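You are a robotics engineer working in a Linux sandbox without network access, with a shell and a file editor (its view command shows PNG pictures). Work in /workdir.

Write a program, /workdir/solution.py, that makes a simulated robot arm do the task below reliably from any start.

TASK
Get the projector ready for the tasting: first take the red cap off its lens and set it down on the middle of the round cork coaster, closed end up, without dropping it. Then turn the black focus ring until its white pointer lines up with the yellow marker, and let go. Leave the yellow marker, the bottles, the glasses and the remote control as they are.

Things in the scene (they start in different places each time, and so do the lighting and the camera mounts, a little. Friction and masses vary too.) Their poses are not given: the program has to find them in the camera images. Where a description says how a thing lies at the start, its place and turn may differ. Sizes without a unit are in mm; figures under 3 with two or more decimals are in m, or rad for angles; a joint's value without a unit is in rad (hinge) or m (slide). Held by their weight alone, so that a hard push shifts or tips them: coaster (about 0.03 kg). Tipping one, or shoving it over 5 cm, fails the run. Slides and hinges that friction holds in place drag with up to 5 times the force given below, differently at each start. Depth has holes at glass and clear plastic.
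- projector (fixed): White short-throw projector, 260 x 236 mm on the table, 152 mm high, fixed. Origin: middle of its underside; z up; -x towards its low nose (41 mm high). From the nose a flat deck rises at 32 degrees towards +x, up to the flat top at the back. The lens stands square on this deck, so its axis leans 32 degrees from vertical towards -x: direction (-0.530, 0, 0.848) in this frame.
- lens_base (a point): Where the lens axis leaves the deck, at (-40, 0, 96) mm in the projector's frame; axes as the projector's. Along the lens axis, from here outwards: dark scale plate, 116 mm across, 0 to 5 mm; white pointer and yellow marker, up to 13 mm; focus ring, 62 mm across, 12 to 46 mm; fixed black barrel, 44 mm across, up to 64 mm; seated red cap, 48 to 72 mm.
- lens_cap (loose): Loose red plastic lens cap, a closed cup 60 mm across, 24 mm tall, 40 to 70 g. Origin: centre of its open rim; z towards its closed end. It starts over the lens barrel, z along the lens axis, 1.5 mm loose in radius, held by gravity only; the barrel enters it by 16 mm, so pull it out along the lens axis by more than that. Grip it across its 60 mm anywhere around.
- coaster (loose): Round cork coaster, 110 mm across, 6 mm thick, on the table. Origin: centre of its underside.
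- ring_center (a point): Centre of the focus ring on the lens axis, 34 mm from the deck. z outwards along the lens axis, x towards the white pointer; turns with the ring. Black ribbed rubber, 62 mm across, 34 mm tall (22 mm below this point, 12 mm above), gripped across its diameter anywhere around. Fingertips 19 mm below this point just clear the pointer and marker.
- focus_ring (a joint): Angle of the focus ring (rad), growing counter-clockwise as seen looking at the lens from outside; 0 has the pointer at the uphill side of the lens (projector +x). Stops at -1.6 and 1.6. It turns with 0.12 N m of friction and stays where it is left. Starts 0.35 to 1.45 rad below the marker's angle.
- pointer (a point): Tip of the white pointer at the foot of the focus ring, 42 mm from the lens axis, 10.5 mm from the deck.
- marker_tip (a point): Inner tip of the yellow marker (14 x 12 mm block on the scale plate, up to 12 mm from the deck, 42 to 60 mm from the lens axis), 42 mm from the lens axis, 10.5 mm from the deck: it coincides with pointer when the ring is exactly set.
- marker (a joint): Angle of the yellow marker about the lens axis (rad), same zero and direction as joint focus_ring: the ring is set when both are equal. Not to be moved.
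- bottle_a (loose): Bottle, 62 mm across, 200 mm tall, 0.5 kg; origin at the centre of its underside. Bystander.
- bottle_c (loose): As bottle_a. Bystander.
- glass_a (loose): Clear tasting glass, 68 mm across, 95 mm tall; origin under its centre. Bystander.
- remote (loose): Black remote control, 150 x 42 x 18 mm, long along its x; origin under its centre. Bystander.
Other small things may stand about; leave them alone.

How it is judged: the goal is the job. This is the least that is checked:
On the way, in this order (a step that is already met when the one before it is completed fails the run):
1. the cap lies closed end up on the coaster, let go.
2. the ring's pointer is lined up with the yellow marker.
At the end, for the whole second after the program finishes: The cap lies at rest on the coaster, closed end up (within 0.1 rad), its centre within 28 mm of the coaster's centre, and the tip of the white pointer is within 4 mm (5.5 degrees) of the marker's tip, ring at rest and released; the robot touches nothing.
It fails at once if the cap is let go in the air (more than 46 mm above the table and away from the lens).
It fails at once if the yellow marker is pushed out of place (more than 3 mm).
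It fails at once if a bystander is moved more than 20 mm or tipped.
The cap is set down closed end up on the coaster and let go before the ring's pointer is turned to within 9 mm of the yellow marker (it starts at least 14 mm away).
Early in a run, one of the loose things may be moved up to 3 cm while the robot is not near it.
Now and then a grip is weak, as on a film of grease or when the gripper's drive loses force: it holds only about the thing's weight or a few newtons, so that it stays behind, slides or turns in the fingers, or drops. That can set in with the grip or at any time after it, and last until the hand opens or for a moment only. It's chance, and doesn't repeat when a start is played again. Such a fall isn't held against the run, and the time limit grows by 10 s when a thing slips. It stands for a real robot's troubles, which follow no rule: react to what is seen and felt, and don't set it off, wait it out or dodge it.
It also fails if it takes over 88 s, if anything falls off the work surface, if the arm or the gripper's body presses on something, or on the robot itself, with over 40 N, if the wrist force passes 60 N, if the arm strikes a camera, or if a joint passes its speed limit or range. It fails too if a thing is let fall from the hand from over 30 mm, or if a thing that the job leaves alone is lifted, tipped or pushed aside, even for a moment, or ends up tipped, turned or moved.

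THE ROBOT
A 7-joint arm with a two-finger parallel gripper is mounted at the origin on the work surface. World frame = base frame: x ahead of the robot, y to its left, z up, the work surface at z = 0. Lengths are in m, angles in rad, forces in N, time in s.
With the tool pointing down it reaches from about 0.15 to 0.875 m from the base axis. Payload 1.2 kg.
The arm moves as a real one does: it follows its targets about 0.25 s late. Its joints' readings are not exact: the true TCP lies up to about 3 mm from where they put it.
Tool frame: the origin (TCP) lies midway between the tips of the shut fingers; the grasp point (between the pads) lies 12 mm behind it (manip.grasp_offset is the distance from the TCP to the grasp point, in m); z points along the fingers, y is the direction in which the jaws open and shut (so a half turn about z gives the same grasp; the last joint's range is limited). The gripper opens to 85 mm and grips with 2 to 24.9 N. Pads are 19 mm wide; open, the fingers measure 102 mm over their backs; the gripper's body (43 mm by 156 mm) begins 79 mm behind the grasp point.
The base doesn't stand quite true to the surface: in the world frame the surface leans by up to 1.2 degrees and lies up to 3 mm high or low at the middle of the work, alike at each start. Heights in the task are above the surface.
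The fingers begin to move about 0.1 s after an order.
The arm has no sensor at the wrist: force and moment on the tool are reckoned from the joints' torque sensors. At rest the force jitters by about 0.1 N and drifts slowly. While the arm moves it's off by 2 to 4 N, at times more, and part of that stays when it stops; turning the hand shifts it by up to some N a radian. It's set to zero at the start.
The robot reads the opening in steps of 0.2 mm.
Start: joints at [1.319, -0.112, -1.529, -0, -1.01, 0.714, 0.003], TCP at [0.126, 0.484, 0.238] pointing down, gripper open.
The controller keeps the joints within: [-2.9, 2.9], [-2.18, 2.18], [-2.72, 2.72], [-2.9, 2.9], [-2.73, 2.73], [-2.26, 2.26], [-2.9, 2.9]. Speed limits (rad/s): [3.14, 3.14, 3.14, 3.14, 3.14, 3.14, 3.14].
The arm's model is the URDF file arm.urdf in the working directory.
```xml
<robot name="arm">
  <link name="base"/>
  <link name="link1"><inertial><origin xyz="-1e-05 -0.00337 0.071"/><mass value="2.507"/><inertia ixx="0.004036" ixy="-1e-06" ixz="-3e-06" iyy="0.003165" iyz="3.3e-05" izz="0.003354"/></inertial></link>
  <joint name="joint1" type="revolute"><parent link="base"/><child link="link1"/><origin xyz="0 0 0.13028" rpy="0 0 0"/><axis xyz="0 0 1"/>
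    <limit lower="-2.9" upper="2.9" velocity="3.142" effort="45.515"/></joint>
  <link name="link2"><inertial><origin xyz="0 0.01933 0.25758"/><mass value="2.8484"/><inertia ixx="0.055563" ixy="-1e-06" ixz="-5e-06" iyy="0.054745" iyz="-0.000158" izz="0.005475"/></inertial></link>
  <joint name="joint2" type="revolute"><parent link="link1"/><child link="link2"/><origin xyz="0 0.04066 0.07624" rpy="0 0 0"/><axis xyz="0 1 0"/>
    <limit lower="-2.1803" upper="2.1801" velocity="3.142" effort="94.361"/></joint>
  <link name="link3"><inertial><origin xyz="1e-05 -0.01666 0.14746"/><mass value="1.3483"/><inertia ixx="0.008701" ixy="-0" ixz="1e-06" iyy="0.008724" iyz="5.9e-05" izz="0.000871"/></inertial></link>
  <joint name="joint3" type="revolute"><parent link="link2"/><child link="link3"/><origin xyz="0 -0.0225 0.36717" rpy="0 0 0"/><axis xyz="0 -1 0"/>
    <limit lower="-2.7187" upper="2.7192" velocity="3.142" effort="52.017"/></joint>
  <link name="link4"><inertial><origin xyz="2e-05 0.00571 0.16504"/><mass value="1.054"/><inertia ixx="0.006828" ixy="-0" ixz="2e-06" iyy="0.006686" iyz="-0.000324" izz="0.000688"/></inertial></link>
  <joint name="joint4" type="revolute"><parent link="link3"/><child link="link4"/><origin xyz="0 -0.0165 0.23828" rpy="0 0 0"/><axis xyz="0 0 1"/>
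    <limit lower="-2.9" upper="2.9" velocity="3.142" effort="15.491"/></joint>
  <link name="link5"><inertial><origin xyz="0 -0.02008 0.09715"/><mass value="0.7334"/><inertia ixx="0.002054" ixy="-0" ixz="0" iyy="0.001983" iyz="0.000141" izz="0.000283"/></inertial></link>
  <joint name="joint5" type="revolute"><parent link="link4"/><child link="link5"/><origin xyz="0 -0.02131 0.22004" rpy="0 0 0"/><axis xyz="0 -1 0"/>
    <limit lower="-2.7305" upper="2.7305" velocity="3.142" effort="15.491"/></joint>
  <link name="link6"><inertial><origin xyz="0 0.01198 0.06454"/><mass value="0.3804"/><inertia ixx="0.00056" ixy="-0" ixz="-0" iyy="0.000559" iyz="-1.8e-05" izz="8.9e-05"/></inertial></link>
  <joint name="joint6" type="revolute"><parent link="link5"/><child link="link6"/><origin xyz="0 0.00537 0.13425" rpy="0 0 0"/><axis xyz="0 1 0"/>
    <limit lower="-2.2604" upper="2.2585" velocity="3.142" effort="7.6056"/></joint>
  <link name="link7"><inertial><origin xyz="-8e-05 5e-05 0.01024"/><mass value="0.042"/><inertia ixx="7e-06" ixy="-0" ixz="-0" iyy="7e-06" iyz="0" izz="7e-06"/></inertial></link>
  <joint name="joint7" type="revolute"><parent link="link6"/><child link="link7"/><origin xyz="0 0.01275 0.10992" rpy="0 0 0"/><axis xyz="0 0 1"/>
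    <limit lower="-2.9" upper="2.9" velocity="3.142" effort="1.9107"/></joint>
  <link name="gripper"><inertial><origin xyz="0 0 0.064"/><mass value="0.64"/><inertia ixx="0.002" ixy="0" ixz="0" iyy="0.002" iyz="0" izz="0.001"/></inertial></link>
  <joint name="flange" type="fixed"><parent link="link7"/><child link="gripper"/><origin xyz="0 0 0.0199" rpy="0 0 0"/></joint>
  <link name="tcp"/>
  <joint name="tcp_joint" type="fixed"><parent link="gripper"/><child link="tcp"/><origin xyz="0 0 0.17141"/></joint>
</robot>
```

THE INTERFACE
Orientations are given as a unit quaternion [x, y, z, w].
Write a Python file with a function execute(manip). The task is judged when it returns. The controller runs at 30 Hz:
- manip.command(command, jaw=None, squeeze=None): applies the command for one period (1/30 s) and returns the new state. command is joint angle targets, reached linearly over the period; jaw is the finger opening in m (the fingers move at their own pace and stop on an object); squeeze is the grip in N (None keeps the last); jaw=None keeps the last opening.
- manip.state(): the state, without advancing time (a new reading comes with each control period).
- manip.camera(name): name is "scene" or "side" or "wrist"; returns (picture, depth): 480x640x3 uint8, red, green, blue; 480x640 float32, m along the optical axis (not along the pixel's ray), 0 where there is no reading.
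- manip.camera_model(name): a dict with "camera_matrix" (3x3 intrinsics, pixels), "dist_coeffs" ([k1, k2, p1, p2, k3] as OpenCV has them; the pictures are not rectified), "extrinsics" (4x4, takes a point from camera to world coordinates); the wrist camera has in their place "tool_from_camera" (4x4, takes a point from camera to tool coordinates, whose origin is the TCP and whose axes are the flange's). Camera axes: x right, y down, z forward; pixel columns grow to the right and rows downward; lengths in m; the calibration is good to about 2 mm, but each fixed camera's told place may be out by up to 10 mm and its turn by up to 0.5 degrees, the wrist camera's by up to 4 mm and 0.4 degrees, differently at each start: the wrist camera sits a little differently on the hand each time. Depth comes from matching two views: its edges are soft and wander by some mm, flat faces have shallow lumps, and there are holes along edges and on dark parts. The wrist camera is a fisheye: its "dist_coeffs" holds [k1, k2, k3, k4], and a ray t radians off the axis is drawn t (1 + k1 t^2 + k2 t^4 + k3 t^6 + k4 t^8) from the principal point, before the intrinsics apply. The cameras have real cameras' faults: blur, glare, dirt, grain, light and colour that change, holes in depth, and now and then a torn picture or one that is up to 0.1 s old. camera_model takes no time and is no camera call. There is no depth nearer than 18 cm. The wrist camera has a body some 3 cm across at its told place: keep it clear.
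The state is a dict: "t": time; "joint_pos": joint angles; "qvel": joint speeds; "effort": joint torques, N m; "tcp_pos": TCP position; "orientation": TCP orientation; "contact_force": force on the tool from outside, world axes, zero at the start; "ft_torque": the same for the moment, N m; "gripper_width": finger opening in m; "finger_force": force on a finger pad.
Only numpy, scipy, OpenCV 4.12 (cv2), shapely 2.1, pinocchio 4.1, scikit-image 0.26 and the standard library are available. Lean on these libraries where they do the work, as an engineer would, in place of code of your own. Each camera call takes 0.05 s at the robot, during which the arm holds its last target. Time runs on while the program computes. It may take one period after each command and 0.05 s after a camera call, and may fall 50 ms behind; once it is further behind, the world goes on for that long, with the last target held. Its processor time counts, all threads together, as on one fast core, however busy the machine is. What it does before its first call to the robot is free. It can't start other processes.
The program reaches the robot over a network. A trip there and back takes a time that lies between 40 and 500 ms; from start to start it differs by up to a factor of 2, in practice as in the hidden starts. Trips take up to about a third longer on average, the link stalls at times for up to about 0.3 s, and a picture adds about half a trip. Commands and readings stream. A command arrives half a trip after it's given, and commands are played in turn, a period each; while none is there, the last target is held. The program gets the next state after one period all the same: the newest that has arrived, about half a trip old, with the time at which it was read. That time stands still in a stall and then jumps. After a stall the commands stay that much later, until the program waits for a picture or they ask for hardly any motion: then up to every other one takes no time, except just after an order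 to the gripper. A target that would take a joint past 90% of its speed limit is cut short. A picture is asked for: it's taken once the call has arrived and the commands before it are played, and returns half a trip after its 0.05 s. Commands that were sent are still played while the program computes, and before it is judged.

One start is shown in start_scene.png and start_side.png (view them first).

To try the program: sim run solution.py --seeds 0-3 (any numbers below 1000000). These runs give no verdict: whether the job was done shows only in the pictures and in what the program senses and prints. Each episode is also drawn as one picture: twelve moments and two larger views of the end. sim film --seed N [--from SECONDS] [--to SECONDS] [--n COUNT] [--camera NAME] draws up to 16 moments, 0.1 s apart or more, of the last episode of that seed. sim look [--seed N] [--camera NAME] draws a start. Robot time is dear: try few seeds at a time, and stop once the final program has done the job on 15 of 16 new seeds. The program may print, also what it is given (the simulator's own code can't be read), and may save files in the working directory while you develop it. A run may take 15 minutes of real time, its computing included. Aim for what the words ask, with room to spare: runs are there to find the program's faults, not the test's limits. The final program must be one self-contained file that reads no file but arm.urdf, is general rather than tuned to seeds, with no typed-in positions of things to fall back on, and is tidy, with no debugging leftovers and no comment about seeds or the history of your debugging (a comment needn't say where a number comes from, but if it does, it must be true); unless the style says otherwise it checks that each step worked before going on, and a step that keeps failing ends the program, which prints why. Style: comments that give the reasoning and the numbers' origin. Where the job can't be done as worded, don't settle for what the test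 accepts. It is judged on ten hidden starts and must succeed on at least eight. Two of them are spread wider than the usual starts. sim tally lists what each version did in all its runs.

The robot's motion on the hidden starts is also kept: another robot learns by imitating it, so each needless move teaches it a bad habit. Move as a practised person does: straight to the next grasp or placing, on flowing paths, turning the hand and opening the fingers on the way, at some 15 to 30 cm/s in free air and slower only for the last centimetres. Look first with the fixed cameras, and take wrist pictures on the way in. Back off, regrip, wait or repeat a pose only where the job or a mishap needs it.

```bash
cd /workdir; ls -la; sim --help; cat arm.urdf | head -5; nproc
```

View /workdir/start_scene.png

View /workdir/start_side.png

```text
total 772
drwxr-xr-x  3 agent agent   4096 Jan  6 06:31 .
drwxr-xr-x 23 root  root    4096 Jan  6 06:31 ..
-rw-r--r--  1 agent agent   3453 Jan  1  1970 arm.urdf
drwxr-xr-x  2 agent agent   4096 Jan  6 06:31 pics
-rw-r--r--  1 agent agent 422962 Jan  1  1970 start_scene.png
-rw-r--r--  1 agent agent 347263 Jan  1  1970 start_side.png
usage: sim [-h] {run,look,film,tally} ...

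positional arguments:
  {run,look,film,tally}

options:
  -h, --help            show this help message and exit
<robot name="arm">
  <link name="base"/>
  <link name="link1"><inertial><origin xyz="-1e-05 -0.00337 0.071"/><mass value="2.507"/><inertia ixx="0.004036" ixy="-1e-06" ixz="-3e-06" iyy="0.003165" iyz="3.3e-05" izz="0.003354"/></inertial></link>
  <joint name="joint1" type="revolute"><parent link="base"/><child link="link1"/><origin xyz="0 0 0.13028" rpy="0 0 0"/><axis xyz="0 0 1"/>
    <limit lower="-2.9" upper="2.9" velocity="3.142" effort="45.515"/></joint>
4
```

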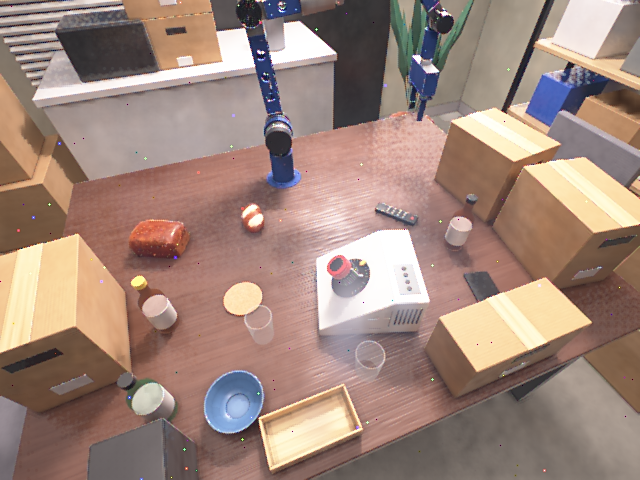

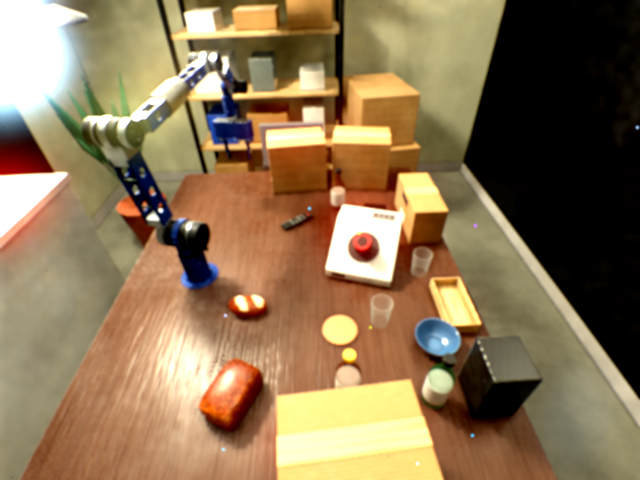

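```bash
cd /workdir; for c in run look film tally; do sim $c --help; done; ls pics; python3 -c "import matplotlib" ; python3 --version; for s in 1 2 3 4; do sim look --seed $s; done; sim look --seed 1 --camera wrist
```

```text
usage: sim run [-h] [--seeds SEEDS] [--film] program

positional arguments:
  program

options:
  -h, --help     show this help message and exit
  --seeds SEEDS
  --film
usage: sim look [-h] [--seed SEED] [--camera CAMERA]

options:
  -h, --help       show this help message and exit
  --seed SEED
  --camera CAMERA
usage: sim film [-h] [--seed SEED] [--from START] [--to STOP] [--n N]
                [--camera CAMERA]

options:
  -h, --help       show this help message and exit
  --seed SEED
  --from START
  --to STOP
  --n N
  --camera CAMERA
usage: sim tally [-h] [program]

positional arguments:
  program

options:
  -h, --help  show this help message and exit
Python 3.13.15
picture: /workdir/pics/look_1.png
picture: /workdir/pics/look_2.png
picture: /workdir/pics/look_3.png
picture: /workdir/pics/look_4.png
picture: /workdir/pics/look_5.png
Traceback (most recent call last):
  File "<string>", line 1, in <module>
    import matplotlib
ModuleNotFoundError: No module named 'matplotlib'
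```

```bash
cd /workdir; python3 -c "
import cv2,numpy as np
ims=[cv2.imread(f'pics/look_{i}.png') for i in range(1,6)]
print([i.shape for i in ims])
cv2.imwrite('m.png',np.vstack([np.hstack(ims[:2]),np.hstack(ims[2:4])]))"
```

View /workdir/m.png

View /workdir/pics/look_5.png

```text
[(480, 640, 3), (480, 640, 3), (480, 640, 3), (480, 640, 3), (480, 640, 3)]
```

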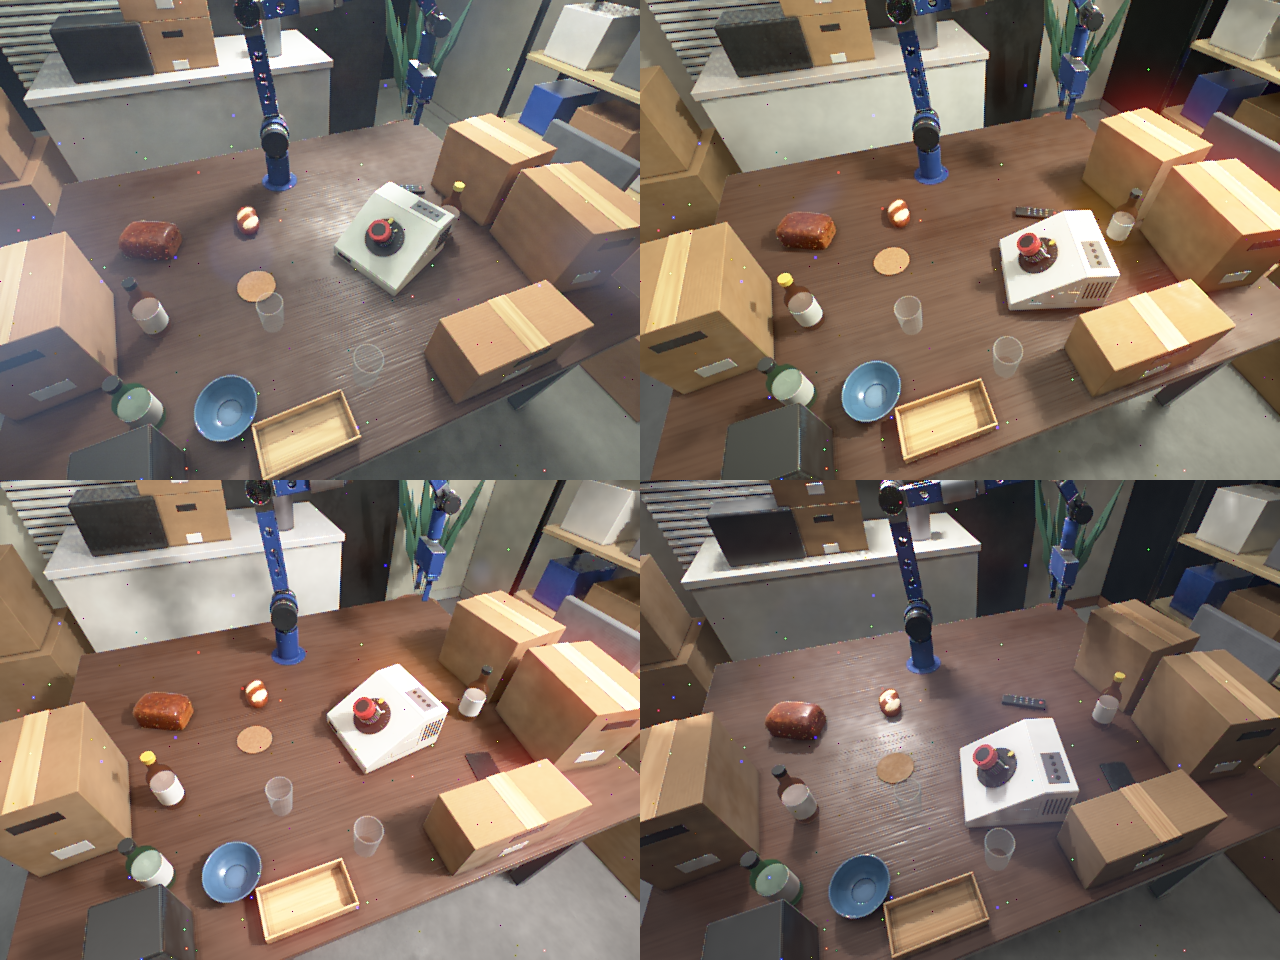

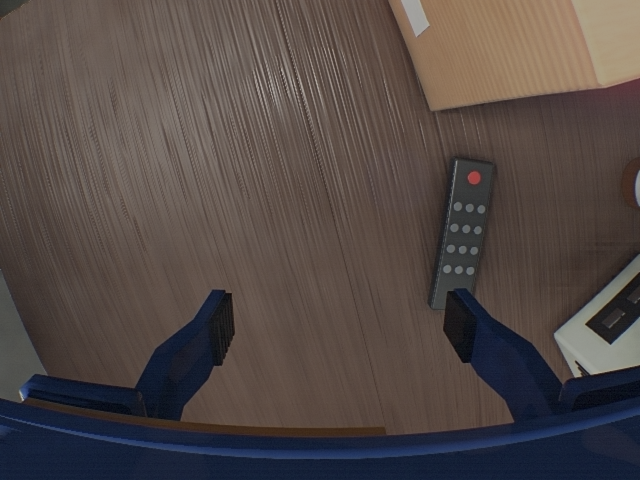

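```bash
cd /workdir; mkdir -p data; cat > grab.py <<'E'
import numpy as np, pickle, time, os
def execute(manip):
    d={}
    s=manip.state(); print(s); print(manip.grasp_offset, [a for a in dir(manip) if a[0]!='_'])
    for n in ['scene','side','wrist','scene','side']:
        im,dp=manip.camera(n); print(n,manip.state()['t'])
        d.setdefault(n,[]).append((im,dp,manip.camera_model(n)))
    for n in d: print(n,manip.camera_model(n))
    d['state']=s
    k=int(abs(manip.camera_model('scene')['extrinsics'][0][3])*1e6)
    pickle.dump(d,open(f'/workdir/data/g_{k}.pkl','wb')); print('key',k)
E
sim run grab.py --seeds 0-5 2>&1 | cut -c1-220 | awk 'NR<75 || /key|seed/'; ls data
```

```text
seed 0: ran (2.36 s)
  peaks (forces smoothed over 0.04 s; joint_speed as a share of its limit): {'wrist_N': 0.21, 'joint_speed': 0.01}
  printed:
    {'t': 0.0, 'joint_pos': array([ 1.32215494e+00, -1.07842748e-01, -1.53379084e+00, -2.64973908e-05,
           -1.01573153e+00,  7.11636574e-01,  2.82686945e-03]), 'qvel': array([-0.00048643,  0.00019255, -0.00656518,  0.00717818, -0.00210328,
           -0.01318864,  0.00037718]), 'effort': array([-3.03723866e-01, -1.28225509e+01,  1.52876947e+01, -4.91887141e-01,
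            1.28880584e+00,  1.01970558e-02,  1.48710819e-02]), 'tcp_pos': array([0.12378574, 0.48128489, 0.23381511]), 'orientation': array([-0.61283931,  0.79018582, -0.00361578, -0.0046137 ]), 'contact_force': array([
    0.0115 ['PlanningError', 'camera', 'camera_model', 'command', 'grasp_offset', 'state']
    scene 0.1583
    side 0.3667
    wrist 0.5833
    scene 0.7917
    side 1.0083
    scene {'camera_matrix': array([[332.13333333,   0.        , 319.5       ],
           [  0.        , 332.13333333, 239.5       ],
           [  0.        ,   0.        ,   1.        ]]), 'dist_coeffs': array([0.0016, 0.    , 0.    , 0.    , 0.    ]), 'extrinsics': array([[ 3.22270880e-01,  6.87455219e-01, -6.50804734e-01,
             1.08824877e+00],
           [ 9.46647259e-01, -2.33548033e-01,  2.22068193e-01,
            -2.26804945e-01],
           [ 6.67772703e-04, -6.87648630e-01, -7.26043329e-01,
             8.11402560e-01],
           [ 0.00000000e+00,  0.00000000e+00,  0.00000000e+00,
             1.00000000e+00]])}
    side {'camera_matrix': array([[334.        ,   0.        , 323.21428571],
           [  0.        , 334.        , 246.92857143],
           [  0.        ,   0.        ,   1.        ]]), 'dist_coeffs': array([-0.0299,  0.    ,  0.    ,  0.    ,  0.    ]), 'extrinsics': array([[ 0.99974559, -0.02202219,  0.00487651,  0.46057872],
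           [-0.01812848, -0.65587493,  0.75465186, -0.88093239],
           [-0.01342071, -0.75454827, -0.6561073 ,  0.84853076],
           [ 0.        ,  0.        ,  0.        ,  1.        ]])}
    wrist {'camera_matrix': array([[419.3,   0. , 319.5],
           [  0. , 419. , 239.5],
           [  0. ,   0. ,   1. ]]), 'dist_coeffs': array([-0.012,  0.   ,  0.   ,  0.   ]), 'tool_from_camera': array([[-3.81000237e-04,  9.69691260e-01,  2.44333204e-01,
            -6.49387810e-02],
           [-9.99999549e-01, -5.81982109e-04,  7.50380614e-04,
             1.06991749e-02],
           [ 8.69835077e-04, -2.44332808e-01,  9.69691045e-01,
            -1.50952525e-01],
           [ 0.00000000e+00,  0.00000000e+00,  0.00000000e+00,
             1.00000000e+00]])}
    key 1088248
seed 1: ran (2.43 s)
  peaks (forces smoothed over 0.04 s; joint_speed as a share of its limit): {'wrist_N': 0.21, 'joint_speed': 0.01}
  printed:
    {'t': 0.0, 'joint_pos': array([ 1.32216208e+00, -1.07836202e-01, -1.53380080e+00, -3.36071243e-05,
           -1.01572951e+00,  7.11655467e-01,  2.81275148e-03]), 'qvel': array([ 5.23218355e-05,  1.56078497e-03,  4.63865496e-04,  1.03654004e-02,
           -1.64080803e-03, -1.59851712e-02,  1.43268948e-03]), 'effort': array([-3.01556006e-01, -1.28064200e+01,  1.52954495e+01, -4.72685058e-01,
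            1.30317508e+00,  1.63924680e-02,  1.46185147e-02]), 'tcp_pos': array([0.12378315, 0.48127724, 0.23380677]), 'orientation': array([-0.61284722,  0.79017955, -0.0036288 , -0.00462471]), 'contact_force': array([
    0.0115 ['PlanningError', 'camera', 'camera_model', 'command', 'grasp_offset', 'state']
    scene 0.1667
    side 0.3917
    wrist 0.625
    scene 0.85
    side 1.075
    scene {'camera_matrix': array([[332.13333333,   0.        , 319.5       ],
           [  0.        , 332.13333333, 239.5       ],
           [  0.        ,   0.        ,   1.        ]]), 'dist_coeffs': array([0.0016, 0.    , 0.    , 0.    , 0.    ]), 'extrinsics': array([[ 0.35728154,  0.65981754, -0.66105273,  1.09204389],
           [ 0.93399099, -0.2499149 ,  0.25534953, -0.24704813],
           [ 0.00327717, -0.70864897, -0.70555361,  0.76912434],
           [ 0.        ,  0.        ,  0.        ,  1.        ]])}
    side {'camera_matrix': array([[334.        ,   0.        , 323.21428571],
           [  0.        , 334.        , 246.92857143],
           [  0.        ,   0.        ,   1.        ]]), 'dist_coeffs': array([-0.0299,  0.    ,  0.    ,  0.    ,  0.    ]), 'extrinsics': array([[ 0.99827645, -0.05843036,  0.00547982,  0.46051409],
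           [-0.04304771, -0.66558952,  0.74507549, -0.86702006],
           [-0.03988772, -0.7440272 , -0.66695764,  0.86343386],
           [ 0.        ,  0.        ,  0.        ,  1.        ]])}
    wrist {'camera_matrix': array([[419.3,   0. , 319.5],
           [  0. , 419. , 239.5],
           [  0. ,   0. ,   1. ]]), 'dist_coeffs': array([-0.012,  0.   ,  0.   ,  0.   ]), 'tool_from_camera': array([[-3.81000237e-04,  9.69691260e-01,  2.44333204e-01,
            -6.49389692e-02],
           [-9.99999549e-01, -5.81982109e-04,  7.50380614e-04,
             1.07010026e-02],
           [ 8.69835077e-04, -2.44332808e-01,  9.69691045e-01,
            -1.50952274e-01],
           [ 0.00000000e+00,  0.00000000e+00,  0.00000000e+00,
    key 1092043
seed 2: ran (2.3 s)
    key 1105958
seed 3: ran (2.78 s)
    key 1106510
seed 4: ran (2.36 s)
    key 1103708
seed 5: ran (2.79 s)
    key 1096215
g_1088248.pkl
g_1092043.pkl
g_1096215.pkl
g_1103708.pkl
g_1105958.pkl
g_1106510.pkl
```

```bash
cd /workdir; cat > v1.py <<'E'
import pickle,cv2,numpy as np,glob
def cloud(dp,m):
    v,u=np.mgrid[:480,:640]
    p=cv2.undistortPoints(np.stack([u,v],-1).reshape(-1,1,2).astype(np.float32),m['camera_matrix'],m['dist_coeffs']).reshape(480,640,2)
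    P=np.dstack([p*dp[...,None],dp]); T=m['extrinsics']
    return P@T[:3,:3].T+T[:3,3]
d=pickle.load(open('data/g_1088248.pkl','rb')); print(d['state'])
rows=[]
for n in ['scene','side']:
    im,dp,m=d[n][0]; P=cloud(dp,m)
    h=cv2.applyColorMap(np.clip((P[...,2]+.02)/.22*255,0,255).astype(np.uint8),cv2.COLORMAP_TURBO); h[dp==0]=0
    rows.append(np.hstack([im[...,::-1],h]))
im,dp,m=d['wrist'][0]
h=cv2.applyColorMap(np.clip((dp-.15)/.3*255,0,255).astype(np.uint8),cv2.COLORMAP_TURBO); h[dp==0]=0
rows.append(np.hstack([im[...,::-1],h]))
cv2.imwrite('m.png',np.vstack(rows))
rows=[]
for f in sorted(glob.glob('data/g_*')):
    d=pickle.load(open(f,'rb')); r=[]
    for n in ['scene','side']:
        im,dp,m=d[n][0]; T=np.linalg.inv(m['extrinsics'])
        x,y=np.meshgrid(np.arange(0.1,.9,.002),np.arange(.6,-.5,-.002))
        Q=np.stack([x,y,0*x],-1).reshape(-1,3)@T[:3,:3].T+T[:3,3]
        uv=cv2.projectPoints(Q,np.zeros(3),np.zeros(3),m['camera_matrix'],m['dist_coeffs'])[0].reshape(*x.shape,2).astype(np.float32)
        r.append(cv2.remap(im[...,::-1],uv,None,cv2.INTER_LINEAR))
    rows.append(np.hstack(r))
cv2.imwrite('m2.png',np.vstack([np.hstack(rows[i:i+2]) for i in (0,2,4)]))
E
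python3 v1.py
```

View /workdir/m.png

View /workdir/m2.png

```text
{'t': 0.0, 'joint_pos': array([ 1.32215494e+00, -1.07842748e-01, -1.53379084e+00, -2.64973908e-05,
       -1.01573153e+00,  7.11636574e-01,  2.82686945e-03]), 'qvel': array([-0.00048643,  0.00019255, -0.00656518,  0.00717818, -0.00210328,
       -0.01318864,  0.00037718]), 'effort': array([-3.03723866e-01, -1.28225509e+01,  1.52876947e+01, -4.91887141e-01,
        1.28880584e+00,  1.01970558e-02,  1.48710819e-02]), 'tcp_pos': array([0.12378574, 0.48128489, 0.23381511]), 'orientation': array([-0.61283931,  0.79018582, -0.00361578, -0.0046137 ]), 'contact_force': array([0., 0., 0.]), 'ft_torque': array([-0.00237265, -0.00153472, -0.00356884]), 'finger_force': 0.0, 'gripper_width': 0.084645}
```

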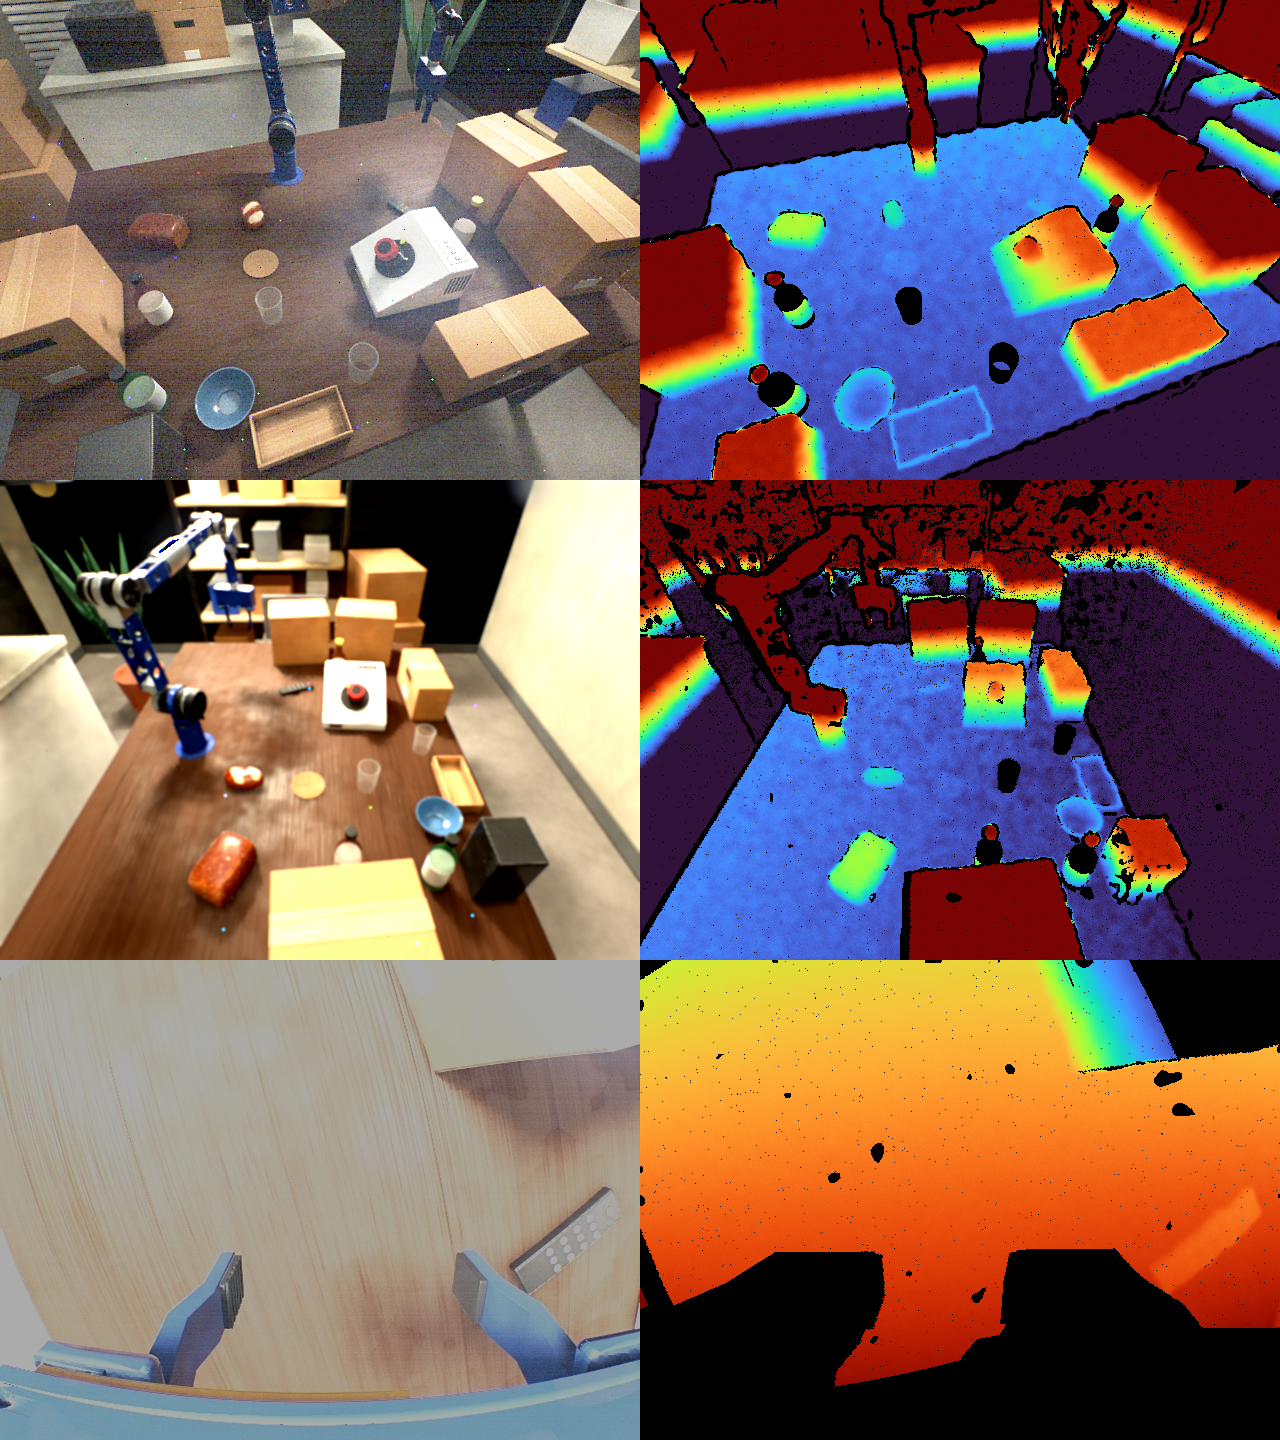

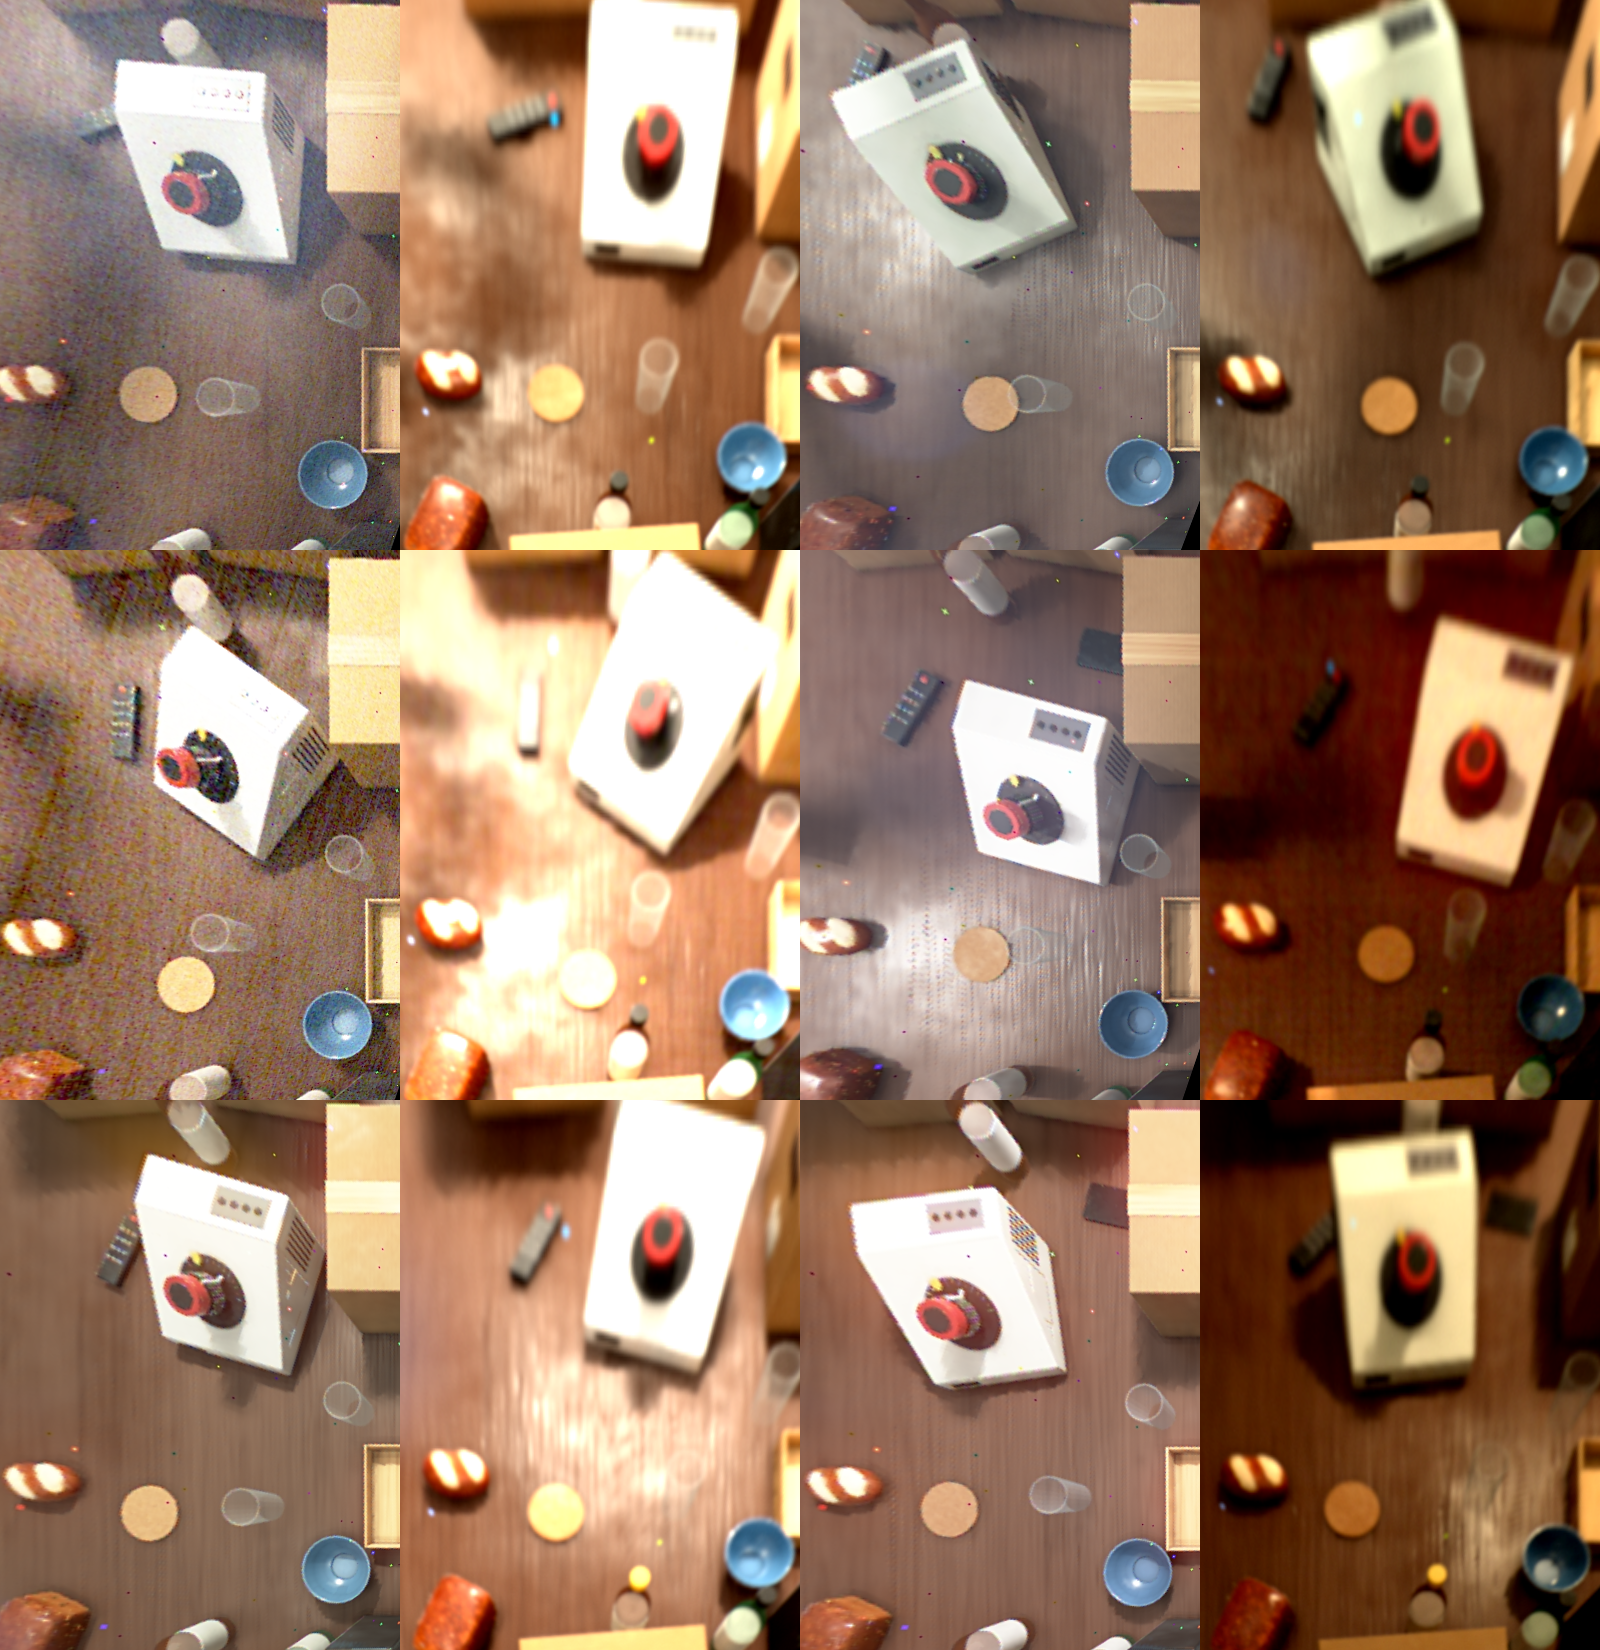

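```bash
cd /workdir; cat > p1.py <<'E'
import numpy as np, cv2, pinocchio as pin
from scipy.spatial.transform import Rotation as Rot
from scipy import ndimage
from scipy.optimize import least_squares
TILT=np.radians(32)
def unit(v): return v/np.linalg.norm(v)
class View:
    _rays={}
    def __init__(s,name,im,dp,m,pose):
        s.im,s.depth,s.K,s.D,s.pose,s.fish=im,dp,m['camera_matrix'],np.asarray(m['dist_coeffs'],float),pose,name=='wrist'
    def rays(s,uv):
        f=cv2.fisheye.undistortPoints if s.fish else cv2.undistortPoints
        xy=f(np.asarray(uv,float).reshape(-1,1,2),s.K,s.D).reshape(-1,2)
        return np.c_[xy,np.ones(len(xy))]
    def cloud(s,step):
        v,u=np.mgrid[0:480:step,0:640:step]
        d=s.depth[::step,::step].astype(float); d[d==0]=np.nan
        P=s.rays(np.dstack([u,v])).reshape(*u.shape,3)*d[...,None]
        return P@s.pose[:3,:3].T+s.pose[:3,3]
    def project(s,P):
        Q=(P-s.pose[:3,3])@s.pose[:3,:3]
        xy=Q[...,:2]/np.maximum(Q[...,2:],1e-3); r=np.linalg.norm(xy,axis=-1,keepdims=True)+1e-12
        if s.fish:
            t=np.arctan(r); g=t*np.polyval([*s.D[::-1],1],t*t)/r
        else: g=np.polyval([s.D[4],s.D[1],s.D[0],1],r*r)
        return (xy*g*np.diag(s.K)[:2]+s.K[:2,2]).astype(np.float32)
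    def sample(s,P,img=None,interp=cv2.INTER_LINEAR):
        return cv2.remap(s.im if img is None else img,s.project(P),None,interp)
def fit_plane(P,c,n,tols):
    for tol in tols:
        I=P[np.abs((P-c)@n)<tol]; c=I.mean(0)
        m=np.linalg.eigh(np.cov(I.T))[1][:,0]; n=m*np.sign(m@n)
    return c,n,len(I)
def find_table(C):
    P=C.reshape(-1,3); P=P[(P[:,0]>.1)&(P[:,0]<.8)&(np.abs(P[:,1])<.5)]
    return fit_plane(P,np.zeros(3),np.array([0,0,1.]),(.03,.012,.006,.005))
def find_lens(C,tc,tn):
    H=(C-tc)@tn
    S=cv2.blur(np.nan_to_num(C,nan=50),(3,3))
    N=np.cross(np.roll(S,-1,0)-np.roll(S,1,0),np.roll(S,-1,1)-np.roll(S,1,1)); N/=np.linalg.norm(N,axis=-1,keepdims=True)+1e-12
    m=(np.abs(np.arccos(np.clip(N@tn,-1,1))-TILT)<.2)&(H>.045)&(H<.15)&(np.hypot(C[...,0],C[...,1])<.9)
    n,lab,st,_=cv2.connectedComponentsWithStats(m.astype(np.uint8))
    out=[]
    for k in 1+np.argsort(-st[1:,4])[:3]:
        if st[k,4]<20: continue
        D=C[lab==k]; c=np.median(D,0); a=unit(N[lab==k].mean(0))
        P=C[(np.linalg.norm(C-c,axis=-1)<.2)&(H>.045)]
        c,a,_=fit_plane(D,c,a,(.02,.006))
        c,a,cnt=fit_plane(P[(P-tc)@tn<.145],c,a,(.006,.004))
        up=unit(tn-a*(tn@a)); side=np.cross(a,up)
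        h=(P-c)@a; foot=P-h[:,None]*a
        T=P[(h>.058)&(h<.085)&(np.abs((foot-tc)@tn-.096)<.03)&(np.abs((P-c)@side)<.12)]
        if len(T)<5: continue
        t=np.median(T,0); t=T[np.linalg.norm(T-t,axis=1)<.04].mean(0)
        out.append((cnt,t-((t-c)@a)*a,a,len(T),(t-c)@a))
    return max(out,key=lambda o:o[0])
if __name__=='__main__':
  import glob,pickle,time
  np.set_printoptions(precision=4,suppress=True)
  for f in sorted(glob.glob('data/g_*')):
    d=pickle.load(open(f,'rb'))
    for n in ['scene','side']:
        im,dp,m=d[n][0]; v=View(n,im,dp,m,m['extrinsics']); t0=time.time()
        C=v.cloud(2); tc,tn,_=find_table(C); L=find_lens(C,tc,tn)
        print(n,'z@',round(tc[2]-(tn[:2]@(np.array([.45,0])-tc[:2]))/tn[2],4),tn,L[0],L[1],'yaw %.1f tilt %.1f h %.4f'%(np.degrees(np.arctan2(-L[2][1],-L[2][0])),np.degrees(np.arccos(L[2]@tn)),(L[1]-tc)@tn),L[3],round(L[4],4),round(time.time()-t0,3))
E
python3 p1.py
```

```text
scene z@ 0.009 [ 0.0228 -0.0061  0.9997] 852 [0.593  0.1639 0.1032] yaw 89.1 tilt 31.7 h 0.0964 90 0.0699 0.189
side z@ 0.0008 [ 0.0244 -0.0046  0.9997] 394 [0.5878 0.1572 0.0921] yaw 89.1 tilt 31.6 h 0.0940 30 0.0663 0.058
scene z@ -0.0039 [ 0.0162 -0.0047  0.9999] 884 [0.5189 0.1765 0.0909] yaw 114.8 tilt 32.0 h 0.0951 82 0.0692 0.041
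side z@ -0.0024 [0.0209 0.002  0.9998] 341 [0.5114 0.1655 0.0895] yaw 116.0 tilt 32.3 h 0.0935 39 0.0671 0.038
scene z@ 0.0044 [0.0207 0.0033 0.9998] 653 [0.6012 0.1132 0.0986] yaw 55.4 tilt 31.3 h 0.0977 63 0.0681 0.053
side z@ 0.0052 [ 0.0146 -0.0059  0.9999] 398 [0.5899 0.1154 0.0966] yaw 56.3 tilt 31.0 h 0.0928 38 0.0687 0.033
scene z@ 0.0078 [ 0.0211 -0.0015  0.9998] 917 [0.6358 0.0407 0.1   ] yaw 77.7 tilt 31.6 h 0.0960 90 0.068 0.053
side z@ -0.0028 [ 0.0228 -0.0044  0.9997] 475 [0.6278 0.0387 0.0874] yaw 77.8 tilt 31.8 h 0.0941 45 0.0686 0.039
scene z@ -0.0017 [ 0.0174 -0.0089  0.9998] 758 [0.5998 0.1628 0.0936] yaw 75.7 tilt 31.3 h 0.0965 75 0.0696 0.036
side z@ -0.0009 [ 0.0103 -0.004   0.9999] 368 [0.6056 0.1628 0.0924] yaw 76.0 tilt 31.5 h 0.0942 44 0.0705 0.036
scene z@ -0.0038 [0.0143 0.0021 0.9999] 747 [0.5127 0.1226 0.0895] yaw 100.0 tilt 31.7 h 0.0944 74 0.0705 0.037
side z@ -0.0067 [0.0155 0.0084 0.9998] 396 [0.5074 0.1186 0.0848] yaw 99.1 tilt 31.4 h 0.0934 43 0.0704 0.04
```

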